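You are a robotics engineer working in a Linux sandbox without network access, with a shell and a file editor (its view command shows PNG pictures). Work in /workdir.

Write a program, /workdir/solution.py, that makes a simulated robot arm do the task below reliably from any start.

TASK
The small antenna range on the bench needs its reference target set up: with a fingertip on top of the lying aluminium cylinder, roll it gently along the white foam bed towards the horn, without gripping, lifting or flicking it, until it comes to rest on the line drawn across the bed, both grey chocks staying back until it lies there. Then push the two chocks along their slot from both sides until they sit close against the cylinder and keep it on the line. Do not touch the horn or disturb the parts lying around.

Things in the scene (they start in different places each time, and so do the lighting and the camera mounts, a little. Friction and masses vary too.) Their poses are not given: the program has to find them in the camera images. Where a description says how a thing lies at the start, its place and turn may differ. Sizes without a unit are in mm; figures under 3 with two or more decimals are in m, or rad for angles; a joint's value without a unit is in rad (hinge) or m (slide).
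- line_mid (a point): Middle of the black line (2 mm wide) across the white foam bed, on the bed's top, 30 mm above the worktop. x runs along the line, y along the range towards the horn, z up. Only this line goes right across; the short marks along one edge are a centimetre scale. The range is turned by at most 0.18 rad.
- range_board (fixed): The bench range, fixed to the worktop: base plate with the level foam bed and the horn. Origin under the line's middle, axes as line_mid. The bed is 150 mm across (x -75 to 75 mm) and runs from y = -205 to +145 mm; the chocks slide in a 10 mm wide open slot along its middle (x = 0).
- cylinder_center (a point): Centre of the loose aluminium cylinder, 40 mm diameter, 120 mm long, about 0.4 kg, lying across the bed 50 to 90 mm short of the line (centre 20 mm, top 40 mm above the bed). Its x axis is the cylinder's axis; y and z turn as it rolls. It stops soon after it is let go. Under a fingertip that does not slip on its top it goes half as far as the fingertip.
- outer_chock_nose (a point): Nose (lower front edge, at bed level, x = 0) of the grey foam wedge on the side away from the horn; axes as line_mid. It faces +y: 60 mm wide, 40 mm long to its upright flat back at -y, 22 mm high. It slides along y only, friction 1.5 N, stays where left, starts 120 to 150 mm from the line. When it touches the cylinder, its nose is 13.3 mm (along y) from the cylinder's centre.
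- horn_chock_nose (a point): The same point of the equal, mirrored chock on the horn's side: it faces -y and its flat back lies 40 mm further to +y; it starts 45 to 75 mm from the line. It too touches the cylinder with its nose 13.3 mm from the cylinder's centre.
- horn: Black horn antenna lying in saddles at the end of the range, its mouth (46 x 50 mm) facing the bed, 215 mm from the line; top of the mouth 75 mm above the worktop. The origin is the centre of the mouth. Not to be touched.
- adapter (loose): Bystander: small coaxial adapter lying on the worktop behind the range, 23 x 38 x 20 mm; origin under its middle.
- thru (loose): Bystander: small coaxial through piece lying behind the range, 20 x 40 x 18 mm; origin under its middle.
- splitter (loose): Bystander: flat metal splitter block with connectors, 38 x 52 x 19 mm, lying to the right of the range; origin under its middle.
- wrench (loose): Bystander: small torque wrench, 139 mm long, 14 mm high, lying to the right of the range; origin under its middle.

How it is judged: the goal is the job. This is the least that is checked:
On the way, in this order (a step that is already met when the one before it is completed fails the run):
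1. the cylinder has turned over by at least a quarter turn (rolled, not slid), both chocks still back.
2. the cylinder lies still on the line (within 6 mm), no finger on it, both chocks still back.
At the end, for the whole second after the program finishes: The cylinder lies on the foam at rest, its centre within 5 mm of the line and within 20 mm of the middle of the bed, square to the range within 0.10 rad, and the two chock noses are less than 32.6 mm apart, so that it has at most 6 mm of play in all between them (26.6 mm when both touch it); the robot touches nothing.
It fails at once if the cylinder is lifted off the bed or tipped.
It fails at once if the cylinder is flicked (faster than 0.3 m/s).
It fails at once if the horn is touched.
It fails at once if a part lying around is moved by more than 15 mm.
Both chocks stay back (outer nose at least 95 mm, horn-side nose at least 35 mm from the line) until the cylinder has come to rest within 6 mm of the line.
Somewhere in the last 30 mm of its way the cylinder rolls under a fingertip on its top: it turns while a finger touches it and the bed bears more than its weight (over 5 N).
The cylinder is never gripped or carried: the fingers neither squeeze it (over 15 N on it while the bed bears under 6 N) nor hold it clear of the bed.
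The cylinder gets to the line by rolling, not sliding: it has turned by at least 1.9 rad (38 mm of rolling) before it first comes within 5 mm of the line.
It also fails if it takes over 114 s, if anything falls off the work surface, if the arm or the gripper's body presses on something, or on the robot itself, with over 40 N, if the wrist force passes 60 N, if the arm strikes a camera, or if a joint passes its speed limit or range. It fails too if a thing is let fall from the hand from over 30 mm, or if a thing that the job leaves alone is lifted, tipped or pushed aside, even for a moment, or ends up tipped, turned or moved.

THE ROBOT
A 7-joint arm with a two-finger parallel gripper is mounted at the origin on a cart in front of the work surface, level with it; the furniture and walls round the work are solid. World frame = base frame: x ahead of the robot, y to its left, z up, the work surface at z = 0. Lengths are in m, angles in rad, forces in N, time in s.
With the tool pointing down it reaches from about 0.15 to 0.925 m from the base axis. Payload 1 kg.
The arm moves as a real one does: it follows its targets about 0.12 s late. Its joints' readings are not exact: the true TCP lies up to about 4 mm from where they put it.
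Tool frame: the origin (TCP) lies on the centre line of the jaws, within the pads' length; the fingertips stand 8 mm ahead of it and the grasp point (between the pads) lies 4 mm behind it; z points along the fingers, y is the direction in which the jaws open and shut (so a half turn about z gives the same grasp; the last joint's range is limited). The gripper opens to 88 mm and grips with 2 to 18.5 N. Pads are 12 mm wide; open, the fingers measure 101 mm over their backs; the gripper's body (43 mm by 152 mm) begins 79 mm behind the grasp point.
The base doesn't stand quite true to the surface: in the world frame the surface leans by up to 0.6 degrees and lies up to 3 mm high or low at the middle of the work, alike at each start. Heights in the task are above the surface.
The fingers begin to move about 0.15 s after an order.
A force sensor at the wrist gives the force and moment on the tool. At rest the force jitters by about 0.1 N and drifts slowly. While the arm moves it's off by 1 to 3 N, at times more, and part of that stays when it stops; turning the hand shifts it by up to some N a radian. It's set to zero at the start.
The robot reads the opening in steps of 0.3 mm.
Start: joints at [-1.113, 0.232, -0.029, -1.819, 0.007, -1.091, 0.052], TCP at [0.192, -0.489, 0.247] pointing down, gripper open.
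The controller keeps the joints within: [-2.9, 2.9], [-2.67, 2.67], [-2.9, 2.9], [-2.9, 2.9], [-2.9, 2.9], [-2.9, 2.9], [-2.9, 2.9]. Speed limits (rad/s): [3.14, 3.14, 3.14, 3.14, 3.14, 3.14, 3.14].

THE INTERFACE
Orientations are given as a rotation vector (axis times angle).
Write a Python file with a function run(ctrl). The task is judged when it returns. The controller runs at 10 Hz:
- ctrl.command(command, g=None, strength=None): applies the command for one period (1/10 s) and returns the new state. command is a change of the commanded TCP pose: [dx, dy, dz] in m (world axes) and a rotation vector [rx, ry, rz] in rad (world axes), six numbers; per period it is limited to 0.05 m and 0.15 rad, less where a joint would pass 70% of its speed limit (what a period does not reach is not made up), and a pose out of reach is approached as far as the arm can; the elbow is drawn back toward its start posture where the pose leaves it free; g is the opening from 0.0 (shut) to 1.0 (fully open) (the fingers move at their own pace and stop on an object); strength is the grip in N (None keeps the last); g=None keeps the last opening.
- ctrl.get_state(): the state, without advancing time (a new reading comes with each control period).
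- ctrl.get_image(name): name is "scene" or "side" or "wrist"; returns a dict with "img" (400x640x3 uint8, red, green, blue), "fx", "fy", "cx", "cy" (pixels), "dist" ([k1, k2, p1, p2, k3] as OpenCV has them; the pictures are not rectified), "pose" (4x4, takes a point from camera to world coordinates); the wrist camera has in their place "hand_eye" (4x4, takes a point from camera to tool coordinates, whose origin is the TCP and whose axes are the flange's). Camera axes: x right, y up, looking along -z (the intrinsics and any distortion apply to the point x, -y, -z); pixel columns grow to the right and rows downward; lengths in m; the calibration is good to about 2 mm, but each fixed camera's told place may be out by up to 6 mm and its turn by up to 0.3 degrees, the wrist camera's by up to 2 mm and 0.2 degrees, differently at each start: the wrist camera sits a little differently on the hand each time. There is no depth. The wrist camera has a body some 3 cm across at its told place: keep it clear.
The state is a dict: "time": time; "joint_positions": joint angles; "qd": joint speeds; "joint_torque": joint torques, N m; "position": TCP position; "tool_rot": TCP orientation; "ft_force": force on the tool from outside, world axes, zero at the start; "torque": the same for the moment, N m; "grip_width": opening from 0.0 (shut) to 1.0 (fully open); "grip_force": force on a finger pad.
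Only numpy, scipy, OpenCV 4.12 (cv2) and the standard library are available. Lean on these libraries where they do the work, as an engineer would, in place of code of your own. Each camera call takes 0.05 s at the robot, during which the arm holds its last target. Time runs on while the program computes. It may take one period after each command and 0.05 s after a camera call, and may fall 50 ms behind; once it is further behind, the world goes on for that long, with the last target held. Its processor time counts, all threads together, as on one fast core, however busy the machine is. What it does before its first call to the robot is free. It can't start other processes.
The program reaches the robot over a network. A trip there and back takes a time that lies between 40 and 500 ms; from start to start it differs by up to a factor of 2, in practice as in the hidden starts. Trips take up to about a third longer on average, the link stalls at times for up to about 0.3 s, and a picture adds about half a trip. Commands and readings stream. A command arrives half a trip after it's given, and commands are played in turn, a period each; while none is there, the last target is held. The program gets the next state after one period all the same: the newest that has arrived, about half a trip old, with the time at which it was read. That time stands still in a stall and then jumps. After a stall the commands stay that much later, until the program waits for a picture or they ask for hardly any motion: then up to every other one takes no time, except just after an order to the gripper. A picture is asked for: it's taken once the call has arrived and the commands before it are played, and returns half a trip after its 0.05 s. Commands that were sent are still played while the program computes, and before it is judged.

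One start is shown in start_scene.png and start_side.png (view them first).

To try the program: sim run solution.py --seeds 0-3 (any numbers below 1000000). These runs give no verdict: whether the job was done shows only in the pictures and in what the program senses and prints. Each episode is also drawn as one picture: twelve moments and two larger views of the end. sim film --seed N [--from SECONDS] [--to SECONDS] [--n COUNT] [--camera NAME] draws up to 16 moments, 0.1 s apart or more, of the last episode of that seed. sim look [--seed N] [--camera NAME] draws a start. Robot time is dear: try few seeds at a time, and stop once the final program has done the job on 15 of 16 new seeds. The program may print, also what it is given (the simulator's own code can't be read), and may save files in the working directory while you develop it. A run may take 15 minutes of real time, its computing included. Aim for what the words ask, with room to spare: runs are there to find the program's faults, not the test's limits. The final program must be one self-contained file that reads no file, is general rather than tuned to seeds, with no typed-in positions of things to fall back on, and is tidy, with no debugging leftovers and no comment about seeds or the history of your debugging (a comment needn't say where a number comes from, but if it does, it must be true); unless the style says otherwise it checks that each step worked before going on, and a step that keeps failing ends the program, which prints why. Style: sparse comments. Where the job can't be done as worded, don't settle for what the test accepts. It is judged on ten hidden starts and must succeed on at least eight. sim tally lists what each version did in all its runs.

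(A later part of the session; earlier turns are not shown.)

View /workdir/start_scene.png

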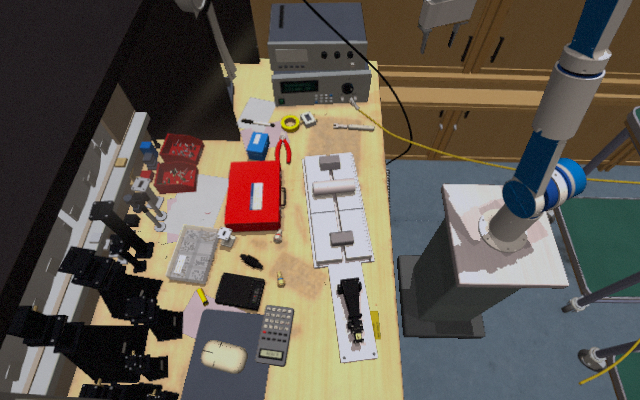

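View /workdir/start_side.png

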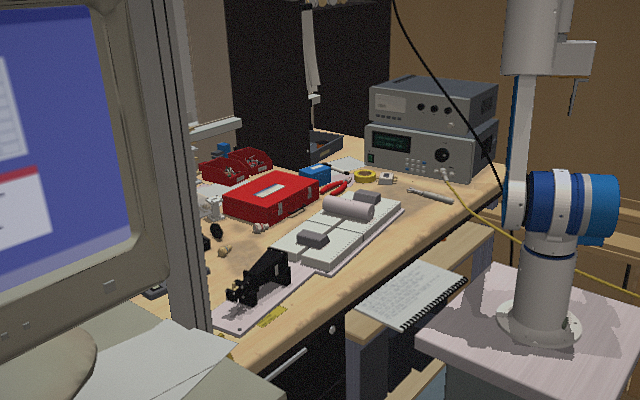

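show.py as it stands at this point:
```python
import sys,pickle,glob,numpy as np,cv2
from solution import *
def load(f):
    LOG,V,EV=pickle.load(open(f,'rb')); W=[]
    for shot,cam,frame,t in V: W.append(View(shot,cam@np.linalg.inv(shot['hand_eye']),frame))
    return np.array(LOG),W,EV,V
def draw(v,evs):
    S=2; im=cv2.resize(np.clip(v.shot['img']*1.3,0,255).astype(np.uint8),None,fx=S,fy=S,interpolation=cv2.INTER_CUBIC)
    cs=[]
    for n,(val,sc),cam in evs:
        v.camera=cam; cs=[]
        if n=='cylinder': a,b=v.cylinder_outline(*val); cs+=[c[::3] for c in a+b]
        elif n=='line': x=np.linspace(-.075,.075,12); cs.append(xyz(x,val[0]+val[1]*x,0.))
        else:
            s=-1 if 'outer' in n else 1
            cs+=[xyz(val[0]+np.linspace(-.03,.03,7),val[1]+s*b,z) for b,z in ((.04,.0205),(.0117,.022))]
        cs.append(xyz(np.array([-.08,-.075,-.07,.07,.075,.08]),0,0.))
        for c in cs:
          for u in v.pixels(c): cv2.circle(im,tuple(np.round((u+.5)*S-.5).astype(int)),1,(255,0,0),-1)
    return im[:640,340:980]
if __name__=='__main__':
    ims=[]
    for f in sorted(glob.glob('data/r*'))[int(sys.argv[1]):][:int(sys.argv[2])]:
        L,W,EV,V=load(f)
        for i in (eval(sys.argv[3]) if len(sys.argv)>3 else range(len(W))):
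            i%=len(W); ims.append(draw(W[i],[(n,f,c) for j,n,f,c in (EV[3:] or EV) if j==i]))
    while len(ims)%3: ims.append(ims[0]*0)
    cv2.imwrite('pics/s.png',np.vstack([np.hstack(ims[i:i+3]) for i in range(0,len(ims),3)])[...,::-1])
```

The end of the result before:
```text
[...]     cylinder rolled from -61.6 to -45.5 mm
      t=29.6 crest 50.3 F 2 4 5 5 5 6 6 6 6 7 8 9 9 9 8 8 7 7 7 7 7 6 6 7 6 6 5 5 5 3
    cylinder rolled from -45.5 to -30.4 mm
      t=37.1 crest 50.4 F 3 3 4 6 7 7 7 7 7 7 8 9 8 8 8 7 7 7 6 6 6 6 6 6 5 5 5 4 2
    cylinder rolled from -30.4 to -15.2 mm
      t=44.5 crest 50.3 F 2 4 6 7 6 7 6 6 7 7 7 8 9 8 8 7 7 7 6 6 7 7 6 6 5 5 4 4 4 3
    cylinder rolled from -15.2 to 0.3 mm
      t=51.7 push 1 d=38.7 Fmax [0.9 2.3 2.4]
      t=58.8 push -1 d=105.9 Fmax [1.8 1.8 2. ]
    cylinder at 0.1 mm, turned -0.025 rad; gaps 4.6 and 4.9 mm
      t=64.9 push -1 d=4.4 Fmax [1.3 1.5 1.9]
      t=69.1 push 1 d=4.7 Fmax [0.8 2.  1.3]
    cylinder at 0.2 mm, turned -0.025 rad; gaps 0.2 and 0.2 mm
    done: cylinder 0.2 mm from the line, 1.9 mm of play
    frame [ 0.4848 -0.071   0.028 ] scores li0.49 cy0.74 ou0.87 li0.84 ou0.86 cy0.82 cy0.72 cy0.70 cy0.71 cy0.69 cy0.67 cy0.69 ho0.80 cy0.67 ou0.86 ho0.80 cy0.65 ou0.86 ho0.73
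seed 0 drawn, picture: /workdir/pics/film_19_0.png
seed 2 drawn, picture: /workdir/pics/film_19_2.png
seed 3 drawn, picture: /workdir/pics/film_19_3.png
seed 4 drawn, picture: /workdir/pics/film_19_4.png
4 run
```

```bash
cd /workdir; cat > t5.py <<'E'
from show import *
np.set_printoptions(linewidth=200,suppress=True,precision=2)
for k,f in enumerate(sorted(glob.glob('data/r*'))[-4:]):
    L,W,EV,V=load(f); print(f)
    if k in (1,2):
        t0=V[3][3]; t1=V[4][3]
        for r in L[(L[:,0]>t0+1.2)&(L[:,0]<t1-1.2)]: print('%.2f cmd %.1f %.2f meas %.1f %.2f F'%(r[0],r[2]*1e3,r[3]*1e3,r[5]*1e3,r[6]*1e3),r[7:])
    v=W[0]; fr=V[-1][2]; ch=[e for e in EV if e[1][0]=='o'][1][2][0]; cy=Cylinder(*[e for e in EV if e[1][0]=='c'][1][2][0])
    R=[]
    for z in np.arange(-.008,.0081,.001):
        v.set_frame(fr@planar((0,0,z))); R.append((z*1e3,v.chock(OUTER,ch,.002,.001)[1],v.refine_cylinder(cy,.004,.002)[1]))
    print(np.array(R).T)
    # fingertip row against the told hand-eye
    sh=v.shot; g=np.median([w.grey for w in W],0)
    p=project(sh,sh['hand_eye'],np.array([[.006,0,.008]]))[0]; print('tip px',p, 'col profile', g[250:266,int(p[0])-12].round(1))
E
python3 t5.py
```

```text
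data/r1799222720617.pkl
[[-8.   -7.   -6.   -5.   -4.   -3.   -2.   -1.    0.    1.    2.    3.    4.    5.    6.    7.    8.  ]
 [ 0.65  0.66  0.67  0.67  0.68  0.7   0.71  0.71  0.7   0.68  0.63  0.56  0.55  0.54  0.53  0.53  0.54]
 [ 0.48  0.51  0.53  0.53  0.53  0.5   0.52  0.54  0.55  0.53  0.51  0.48  0.48  0.46  0.43  0.39  0.36]]
tip px [349.2  256.57] col profile [5.1 5.1 5.  5.  5.  4.9 4.8 4.8 4.8 4.8 4.8 4.8 4.8 4.8 4.8 4.8]
data/r1799222723429.pkl
17.79 cmd -69.3 52.55 meas -69.8 53.12 F [0.04 0.46 0.  ]
17.89 cmd -69.3 52.55 meas -70.0 53.10 F [-0.05  0.54  0.02]
17.98 cmd -69.3 52.25 meas -70.0 53.10 F [0.05 0.38 0.05]
18.07 cmd -69.3 51.95 meas -70.0 53.10 F [-0.12  0.47  0.09]
18.17 cmd -69.3 51.65 meas -70.1 53.02 F [0.08 0.41 0.05]
18.28 cmd -69.3 51.35 meas -70.4 52.72 F [ 0.04  0.4  -0.29]
18.37 cmd -69.3 51.05 meas -70.5 52.41 F [-0.04  0.06 -0.1 ]
18.47 cmd -69.3 50.75 meas -70.2 52.05 F [-0.07  0.37  0.07]
18.58 cmd -69.3 50.45 meas -70.0 51.66 F [-0.06  0.25  0.08]
18.67 cmd -69.3 50.15 meas -69.9 51.40 F [-0.17  0.49  0.09]
18.77 cmd -69.3 49.85 meas -69.9 51.07 F [-0.04  0.18  0.03]
18.88 cmd -69.3 49.55 meas -69.8 50.77 F [-0.17  0.2   0.26]
18.99 cmd -69.3 49.25 meas -69.8 50.42 F [-0.07  0.16  0.36]
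19.08 cmd -69.3 48.95 meas -69.8 50.13 F [0.04 0.11 0.16]
19.18 cmd -69.3 48.65 meas -69.8 49.89 F [-0.34  0.38  0.62]
19.25 cmd -69.3 48.35 meas -69.9 49.79 F [-0.48  0.26  1.34]
19.38 cmd -69.3 48.05 meas -70.1 49.59 F [-0.97 -0.03  2.93]
19.47 cmd -69.3 48.50 meas -70.2 49.46 F [-1.42 -0.09  4.02]
19.57 cmd -69.3 48.50 meas -70.4 49.29 F [-1.96 -0.11  6.03]
19.68 cmd -69.3 48.50 meas -70.5 49.26 F [-1.81 -0.23  6.06]
19.79 cmd -69.3 48.50 meas -70.6 49.25 F [-1.85 -0.16  6.04]
19.88 cmd -69.1 48.56 meas -70.6 49.25 F [-1.72 -0.28  5.97]
19.99 cmd -68.6 48.67 meas -70.6 49.26 F [-1.68 -0.24  5.89]
20.08 cmd -67.6 48.81 meas -70.6 49.26 F [-1.83 -0.21  5.9 ]
20.17 cmd -66.4 48.98 meas -70.5 49.24 F [-1.99 -0.14  6.2 ]
20.28 cmd -64.8 49.16 meas -70.5 49.23 F [-1.93 -0.27  6.68]
20.38 cmd -63.0 49.34 meas -70.0 49.22 F [-1.98 -0.31  7.18]
20.48 cmd -60.9 49.51 meas -69.0 49.26 F [-2.46 -0.72  8.59]
20.59 cmd -58.7 49.66 meas -67.2 49.43 F [-2.41 -0.61  8.4 ]
20.69 cmd -56.3 49.76 meas -65.2 49.60 F [-2.57 -0.3   8.42]
20.77 cmd -53.9 49.86 meas -63.4 49.70 F [-2.73 -0.11  8.44]
20.88 cmd -51.5 49.97 meas -60.9 49.80 F [-2.79  0.08  8.51]
20.98 cmd -49.2 50.07 meas -58.5 49.86 F [-2.9   0.01  8.01]
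21.07 cmd -46.9 50.11 meas -55.9 49.89 F [-2.73  0.46  7.81]
21.18 cmd -44.9 50.10 meas -53.5 49.91 F [-2.77  0.61  7.45]
21.27 cmd -43.0 50.05 meas -51.3 49.91 F [-2.72  0.5   7.32]
21.38 cmd -41.5 49.99 meas -48.9 49.92 F [-2.36  0.3   7.25]
21.48 cmd -40.2 49.93 meas -46.6 49.91 F [-2.54  0.61  7.19]
21.57 cmd -39.3 49.89 meas -45.0 49.88 F [-2.71  0.15  7.15]
21.69 cmd -38.7 49.89 meas -43.1 49.83 F [-2.33  0.46  7.22]
21.78 cmd -38.5 49.93 meas -42.0 49.78 F [-2.46  0.62  7.2 ]
21.88 cmd -38.5 50.00 meas -41.1 49.74 F [-2.4   0.55  6.95]
21.98 cmd -38.5 50.07 meas -40.5 49.72 F [-2.26  0.55  7.18]
22.08 cmd -38.5 50.67 meas -40.3 49.71 F [-2.31  0.72  6.83]
22.17 cmd -38.5 51.27 meas -40.2 49.71 F [-2.08  0.74  6.47]
22.27 cmd -38.5 51.87 meas -40.1 49.78 F [-2.08  0.6   5.01]
22.38 cmd -38.5 52.47 meas -40.0 49.94 F [-1.07  0.36  2.88]
22.48 cmd -37.1 54.28 meas -39.6 50.39 F [-0.05  0.58  0.12]
22.58 cmd -33.0 59.43 meas -39.1 51.15 F [ 0.08  0.18 -0.07]
22.68 cmd -27.0 67.14 meas -38.3 52.35 F [ 0.11 -0.08 -0.16]
22.77 cmd -19.9 76.23 meas -36.4 54.49 F [-0.66  0.28  0.41]
[[-8.   -7.   -6.   -5.   -4.   -3.   -2.   -1.    0.    1.    2.    3.    4.    5.    6.    7.    8.  ]
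 [ 0.62  0.64  0.65  0.75  0.8   0.82  0.84  0.85  0.86  0.86  0.87  0.87  0.86  0.86  0.84  0.81  0.76]
 [ 0.63  0.65  0.68  0.7   0.75  0.78  0.81  0.82  0.82  0.79  0.74  0.64  0.62  0.67  0.67  0.65  0.62]]
tip px [349.21 256.57] col profile [5.  5.  5.  5.  4.9 4.6 4.4 4.4 4.3 4.3 4.3 4.3 4.3 4.3 4.3 4.3]
data/r1799222730185.pkl
[[-8.   -7.   -6.   -5.   -4.   -3.   -2.   -1.    0.    1.    2.    3.    4.    5.    6.    7.    8.  ]
 [ 0.66  0.68  0.68  0.78  0.83  0.85  0.86  0.87  0.88  0.88  0.88  0.87  0.87  0.86  0.83  0.79  0.72]
 [ 0.47  0.47  0.51  0.58  0.64  0.67  0.69  0.69  0.68  0.65  0.59  0.5   0.58  0.58  0.58  0.59  0.56]]
tip px [349.2  256.58] col profile [4.4 4.4 4.4 4.4 4.4 4.4 4.4 4.4 4.4 4.3 4.3 4.3 4.3 4.3 4.3 4.3]
data/r1799222738913.pkl
[[-8.   -7.   -6.   -5.   -4.   -3.   -2.   -1.    0.    1.    2.    3.    4.    5.    6.    7.    8.  ]
 [ 0.62  0.69  0.73  0.76  0.78  0.79  0.8   0.81  0.82  0.82  0.82  0.82  0.81  0.79  0.76  0.62  0.61]
 [ 0.51  0.56  0.61  0.65  0.69  0.73  0.76  0.8   0.8   0.79  0.76  0.69  0.65  0.67  0.69  0.68  0.65]]
tip px [349.2  256.58] col profile [4.9 4.9 4.7 4.7 4.6 4.6 4.6 4.6 4.7 4.6 4.6 4.6 4.5 4.5 4.4 4.4]
```

```bash
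cd /workdir; cat > t6.py <<'E'
from show import *
np.set_printoptions(linewidth=200,suppress=True,precision=2)
for f in sorted(glob.glob('data/r*'))[-2:]:
    L,W,EV,V=load(f); print(f,L[-1,0])
    for r in L[(L[:,0]>22)&(L[:,0]<27.3)] if L[-1,0]<83 else L[(L[:,0]>32)&(L[:,0]<37)]: print('%.2f cmd %.1f %.2f meas %.1f %.2f F'%(r[0],r[2]*1e3,r[3]*1e3,r[5]*1e3,r[6]*1e3),r[7:])
    print([(i,n[:2],np.round(v[0]*1e3,1).tolist()) for i,n,v,c in EV])
E
python3 t6.py
```

```text
data/r1799222730185.pkl 83.1167
32.01 cmd -30.6 50.15 meas -31.2 50.69 F [ 0.12  0.07 -0.18]
32.08 cmd -30.6 49.85 meas -31.2 50.68 F [ 0.19  0.17 -0.14]
32.18 cmd -30.6 49.55 meas -31.3 50.63 F [ 0.1   0.09 -0.25]
32.31 cmd -30.6 49.25 meas -31.4 50.59 F [ 0.2  -0.04 -0.07]
32.41 cmd -30.6 48.95 meas -31.6 50.55 F [-0.01  0.02 -0.11]
32.48 cmd -30.6 48.65 meas -31.7 50.46 F [ 0.23 -0.13 -0.31]
32.60 cmd -30.6 48.35 meas -31.5 50.01 F [ 0.18 -0.27 -0.12]
32.70 cmd -30.6 48.05 meas -31.3 49.63 F [ 0.19 -0.17 -0.  ]
32.79 cmd -30.6 47.75 meas -31.2 49.36 F [-0.04  0.02  0.12]
32.91 cmd -30.6 47.45 meas -31.2 49.02 F [ 0.16 -0.13 -0.03]
33.01 cmd -30.6 47.15 meas -31.1 48.72 F [-0.12 -0.15 -0.04]
33.10 cmd -30.6 46.85 meas -31.1 48.44 F [ 0.16 -0.07  0.04]
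33.15 cmd -30.6 46.55 meas -31.1 48.29 F [ 0.08 -0.18 -0.07]
33.30 cmd -30.6 46.25 meas -31.1 47.83 F [ 0.21  0.1  -0.01]
33.41 cmd -30.6 45.95 meas -31.1 47.56 F [ 0.18 -0.07  0.83]
33.48 cmd -30.6 45.65 meas -31.1 47.49 F [-0.63 -0.17  2.12]
33.58 cmd -30.6 46.33 meas -31.1 47.41 F [-1.07 -0.14  4.12]
33.69 cmd -30.6 46.33 meas -31.2 47.28 F [-2.06  0.12  6.75]
33.79 cmd -30.6 46.33 meas -31.2 47.20 F [-2.61 -0.2   8.38]
33.91 cmd -30.6 46.33 meas -31.2 47.18 F [-2.88 -0.11  8.85]
34.00 cmd -30.4 46.47 meas -31.3 47.18 F [-2.93 -0.18  9.09]
34.11 cmd -29.9 46.64 meas -31.3 47.17 F [-3.09 -0.21  9.16]
34.21 cmd -29.0 46.84 meas -31.3 47.17 F [-2.9  -0.03  9.27]
34.27 cmd -27.8 47.05 meas -31.3 47.17 F [-2.96 -0.19  9.1 ]
34.38 cmd -26.3 47.26 meas -31.2 47.18 F [-2.85 -0.2   8.98]
34.49 cmd -24.5 47.44 meas -31.2 47.18 F [-2.48 -0.26  8.89]
34.60 cmd -22.6 47.58 meas -30.8 47.20 F [-1.71 -0.15  8.85]
34.71 cmd -20.5 47.70 meas -29.7 47.24 F [-1.27 -0.19  7.98]
34.81 cmd -18.4 47.79 meas -28.2 47.29 F [-0.88  0.02  6.76]
34.90 cmd -16.3 47.86 meas -26.6 47.35 F [-0.17 -0.04  5.39]
34.98 cmd -14.2 47.89 meas -24.9 47.41 F [ 0.41 -0.17  3.64]
35.09 cmd -12.3 47.84 meas -22.4 47.53 F [ 0.3  -0.21  1.43]
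35.14 cmd -10.5 47.71 meas -21.1 47.59 F [ 0.49 -0.28  0.59]
35.30 cmd -9.0 47.53 meas -17.3 47.80 F [0.02 0.04 0.21]
35.40 cmd -7.8 47.34 meas -15.0 48.02 F [0.08 0.14 0.03]
35.48 cmd -6.9 47.16 meas -13.4 48.05 F [ 0.23 -0.29  0.12]
35.58 cmd -6.3 47.00 meas -11.4 47.99 F [-0.09  0.12  0.06]
35.70 cmd -6.1 46.87 meas -9.6 47.84 F [ 0.31 -0.25  0.03]
35.78 cmd -6.1 46.76 meas -8.5 47.71 F [ 0.19 -0.35  0.08]
35.89 cmd -6.1 46.65 meas -7.5 47.53 F [ 0.22 -0.18 -0.07]
35.99 cmd -6.1 47.25 meas -7.0 47.37 F [ 0.15 -0.2   0.06]
36.09 cmd -6.1 47.85 meas -6.7 47.26 F [0.22 0.04 0.14]
36.17 cmd -6.1 48.45 meas -6.6 47.16 F [ 0.18 -0.06 -0.02]
36.27 cmd -6.1 49.05 meas -6.6 47.10 F [ 0.19 -0.06  0.  ]
36.40 cmd -4.6 50.99 meas -6.5 47.17 F [ 0.08 -0.27 -0.23]
36.51 cmd -0.4 56.51 meas -6.4 47.36 F [-0.02 -0.16 -0.24]
36.59 cmd 5.9 64.78 meas -6.3 47.90 F [-0.13 -0.16 -0.1 ]
36.71 cmd 13.3 74.53 meas -5.9 49.22 F [ 0.13 -0.07 -0.09]
36.79 cmd 20.7 84.27 meas -4.6 51.27 F [-0.03 -0.47 -0.36]
36.88 cmd 27.1 92.54 meas -1.5 55.88 F [-0.08 -0.41  0.03]
36.95 cmd 31.3 98.06 meas 1.9 60.80 F [ 0.48 -0.14 -0.41]
36.95 cmd 32.7 100.00 meas 1.9 60.80 F [ 0.48 -0.14 -0.41]
[(0, 'li', [-0.9, -11.6]), (0, 'cy', [1.8, -53.4, 8.8]), (0, 'ou', [0.7, -142.2]), (1, 'li', [-0.6, 2.8]), (0, 'ou', [-0.5, -141.6]), (0, 'cy', [1.1, -53.2, 8.8]), (2, 'cy', [0.3, -53.6, 5.4]), (3, 'cy', [-0.3, -39.1, 8.8]), (4, 'cy', [-3.6, -29.6, 0.8]), (5, 'cy', [-0.9, -37.6, 4.0]), (6, 'cy', [-2.6, -24.5, 2.6]), (7, 'cy', [-0.9, -18.1, 5.2]), (8, 'cy', [-0.1, -17.6, 27.6]), (9, 'cy', [-1.2, -5.6, 6.1]), (10, 'cy', [-0.8, -4.0, -21.1]), (11, 'cy', [-1.5, -1.2, -22.5]), (12, 'ho', [-2.8, 52.2]), (13, 'cy', [-1.1, -1.3, 3.9]), (13, 'ou', [-2.3, -19.8]), (13, 'ho', [-2.3, 17.8]), (14, 'cy', [-1.1, -1.7, 6.3]), (14, 'ou', [-2.3, -14.7]), (14, 'ho', [-2.2, 11.6])]
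data/r1799222738913.pkl 80.0417
22.02 cmd -56.7 50.60 meas -57.1 52.20 F [-0.12 -0.42  0.22]
22.13 cmd -56.7 50.30 meas -57.2 52.09 F [-0.01 -0.35  0.26]
22.23 cmd -56.7 50.00 meas -57.2 51.76 F [ 0.11 -0.25  0.1 ]
22.33 cmd -56.7 49.70 meas -57.2 51.35 F [ 0.07 -0.23  0.17]
22.42 cmd -56.7 49.40 meas -57.2 51.08 F [ 0.08 -0.24  0.18]
22.52 cmd -56.7 49.10 meas -57.2 50.77 F [ 0.09 -0.32  0.05]
22.63 cmd -56.7 48.80 meas -57.2 50.43 F [-0.11 -0.22  0.13]
22.73 cmd -56.7 48.50 meas -57.2 50.16 F [-0.16 -0.22  0.23]
22.81 cmd -56.7 48.20 meas -57.2 49.94 F [-0.03 -0.3   0.02]
22.94 cmd -56.7 47.90 meas -57.2 49.54 F [-0.07 -0.26  0.11]
23.02 cmd -56.7 47.60 meas -57.2 49.33 F [-0.1  -0.16  0.76]
23.13 cmd -56.7 47.30 meas -57.3 49.17 F [-0.88 -0.33  2.12]
23.24 cmd -56.7 47.97 meas -57.4 49.02 F [-1.31 -0.43  3.87]
23.30 cmd -56.7 47.97 meas -57.5 48.95 F [-1.53 -0.44  5.09]
23.41 cmd -56.7 47.97 meas -57.6 48.82 F [-2.15 -0.43  6.9 ]
23.49 cmd -56.7 47.97 meas -57.7 48.74 F [-2.58 -0.78  8.1 ]
23.62 cmd -56.5 48.09 meas -57.8 48.74 F [-2.54 -0.66  7.8 ]
23.71 cmd -56.0 48.25 meas -57.9 48.74 F [-2.72 -0.71  7.7 ]
23.84 cmd -55.1 48.45 meas -58.0 48.73 F [-2.6  -0.74  7.76]
23.93 cmd -53.9 48.67 meas -58.0 48.74 F [-2.7  -0.91  7.65]
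24.02 cmd -52.4 48.90 meas -57.8 48.73 F [-2.88 -0.76  7.94]
24.14 cmd -50.6 49.13 meas -57.7 48.73 F [-2.29 -0.61  8.22]
24.23 cmd -48.6 49.35 meas -57.6 48.73 F [-2.09 -0.88  8.37]
24.31 cmd -46.4 49.53 meas -57.0 48.75 F [-2.02 -0.97  8.49]
24.43 cmd -44.1 49.65 meas -55.4 48.87 F [-1.9  -0.74  8.43]
24.54 cmd -41.7 49.75 meas -53.3 49.00 F [-1.42 -0.68  8.01]
24.60 cmd -39.3 49.85 meas -52.1 49.04 F [-1.31 -0.46  7.27]
24.73 cmd -36.9 49.92 meas -49.1 49.12 F [-0.97 -0.65  5.79]
24.82 cmd -34.6 49.93 meas -47.0 49.14 F [-1.04 -0.12  5.67]
24.92 cmd -32.4 49.89 meas -44.8 49.15 F [-0.53 -0.18  5.13]
24.99 cmd -30.4 49.79 meas -43.0 49.15 F [-0.48  0.24  5.05]
25.06 cmd -28.6 49.67 meas -41.4 49.16 F [-0.48 -0.3   4.83]
25.23 cmd -27.1 49.53 meas -36.8 49.26 F [ 0.59 -0.25  2.49]
25.34 cmd -25.9 49.34 meas -33.9 49.34 F [ 0.35 -0.8   0.42]
25.44 cmd -25.0 49.12 meas -31.6 49.35 F [ 0.16 -0.23  0.25]
25.52 cmd -24.5 48.94 meas -29.9 49.34 F [-0.15 -0.29  0.47]
25.62 cmd -24.3 48.81 meas -28.4 49.33 F [-0.25 -0.29  0.  ]
25.71 cmd -24.3 48.70 meas -27.1 49.47 F [-0.2  -0.39  0.31]
25.82 cmd -24.3 48.59 meas -25.9 49.59 F [-0.09 -0.18 -0.1 ]
25.93 cmd -24.3 49.19 meas -25.2 49.63 F [ 0.18 -0.25  0.13]
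26.04 cmd -24.3 49.79 meas -24.8 49.65 F [-0.12 -0.23  0.05]
26.12 cmd -24.3 50.39 meas -24.7 49.65 F [ 0.01 -0.43  0.19]
26.21 cmd -24.3 50.99 meas -24.7 49.66 F [ 0.09 -0.37  0.23]
26.32 cmd -22.9 52.86 meas -24.6 49.69 F [-0.25 -0.24  0.18]
26.37 cmd -18.9 58.17 meas -24.6 49.77 F [-0.05 -0.35 -0.18]
26.53 cmd -12.9 66.12 meas -24.4 49.97 F [-0.08 -0.3   0.04]
26.62 cmd -5.9 75.50 meas -24.3 50.35 F [ 0.06 -0.39  0.08]
26.73 cmd 1.2 84.87 meas -23.1 52.21 F [-0.19 -0.39 -0.26]
26.83 cmd 7.2 92.82 meas -20.2 56.41 F [-0.08 -0.41 -0.07]
26.91 cmd 11.2 98.13 meas -16.7 61.52 F [-0.29 -0.38 -0.48]
27.04 cmd 12.6 100.00 meas -8.6 73.31 F [-0.33  0.2  -0.15]
27.13 cmd 12.6 100.00 meas -2.7 81.97 F [ 0.   -0.01 -0.55]
27.23 cmd 12.6 100.00 meas 3.3 89.72 F [ 0.78 -0.47 -1.05]
[(0, 'li', [-8.4, -11.6]), (0, 'cy', [6.7, -60.9, -28.0]), (0, 'ou', [5.9, -141.6]), (1, 'li', [0.3, -3.6]), (0, 'ou', [0.6, -142.1]), (0, 'cy', [1.1, -60.9, -23.2]), (2, 'cy', [1.0, -61.3, -21.8]), (3, 'cy', [0.1, -48.9, -23.6]), (4, 'cy', [0.8, -48.6, -22.0]), (5, 'cy', [0.3, -33.1, -23.2]), (6, 'cy', [0.2, -20.6, -23.9]), (7, 'cy', [1.0, -19.7, -22.3]), (8, 'cy', [0.1, -10.9, -23.7]), (9, 'cy', [0.4, -0.8, -23.4]), (10, 'ho', [-3.2, 55.0]), (11, 'cy', [0.2, -0.4, -21.0]), (11, 'ou', [-2.0, -17.7]), (11, 'ho', [-2.4, 19.8]), (12, 'cy', [0.3, -0.2, -23.4]), (12, 'ou', [-1.9, -14.6]), (12, 'ho', [-2.2, 13.8])]
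```

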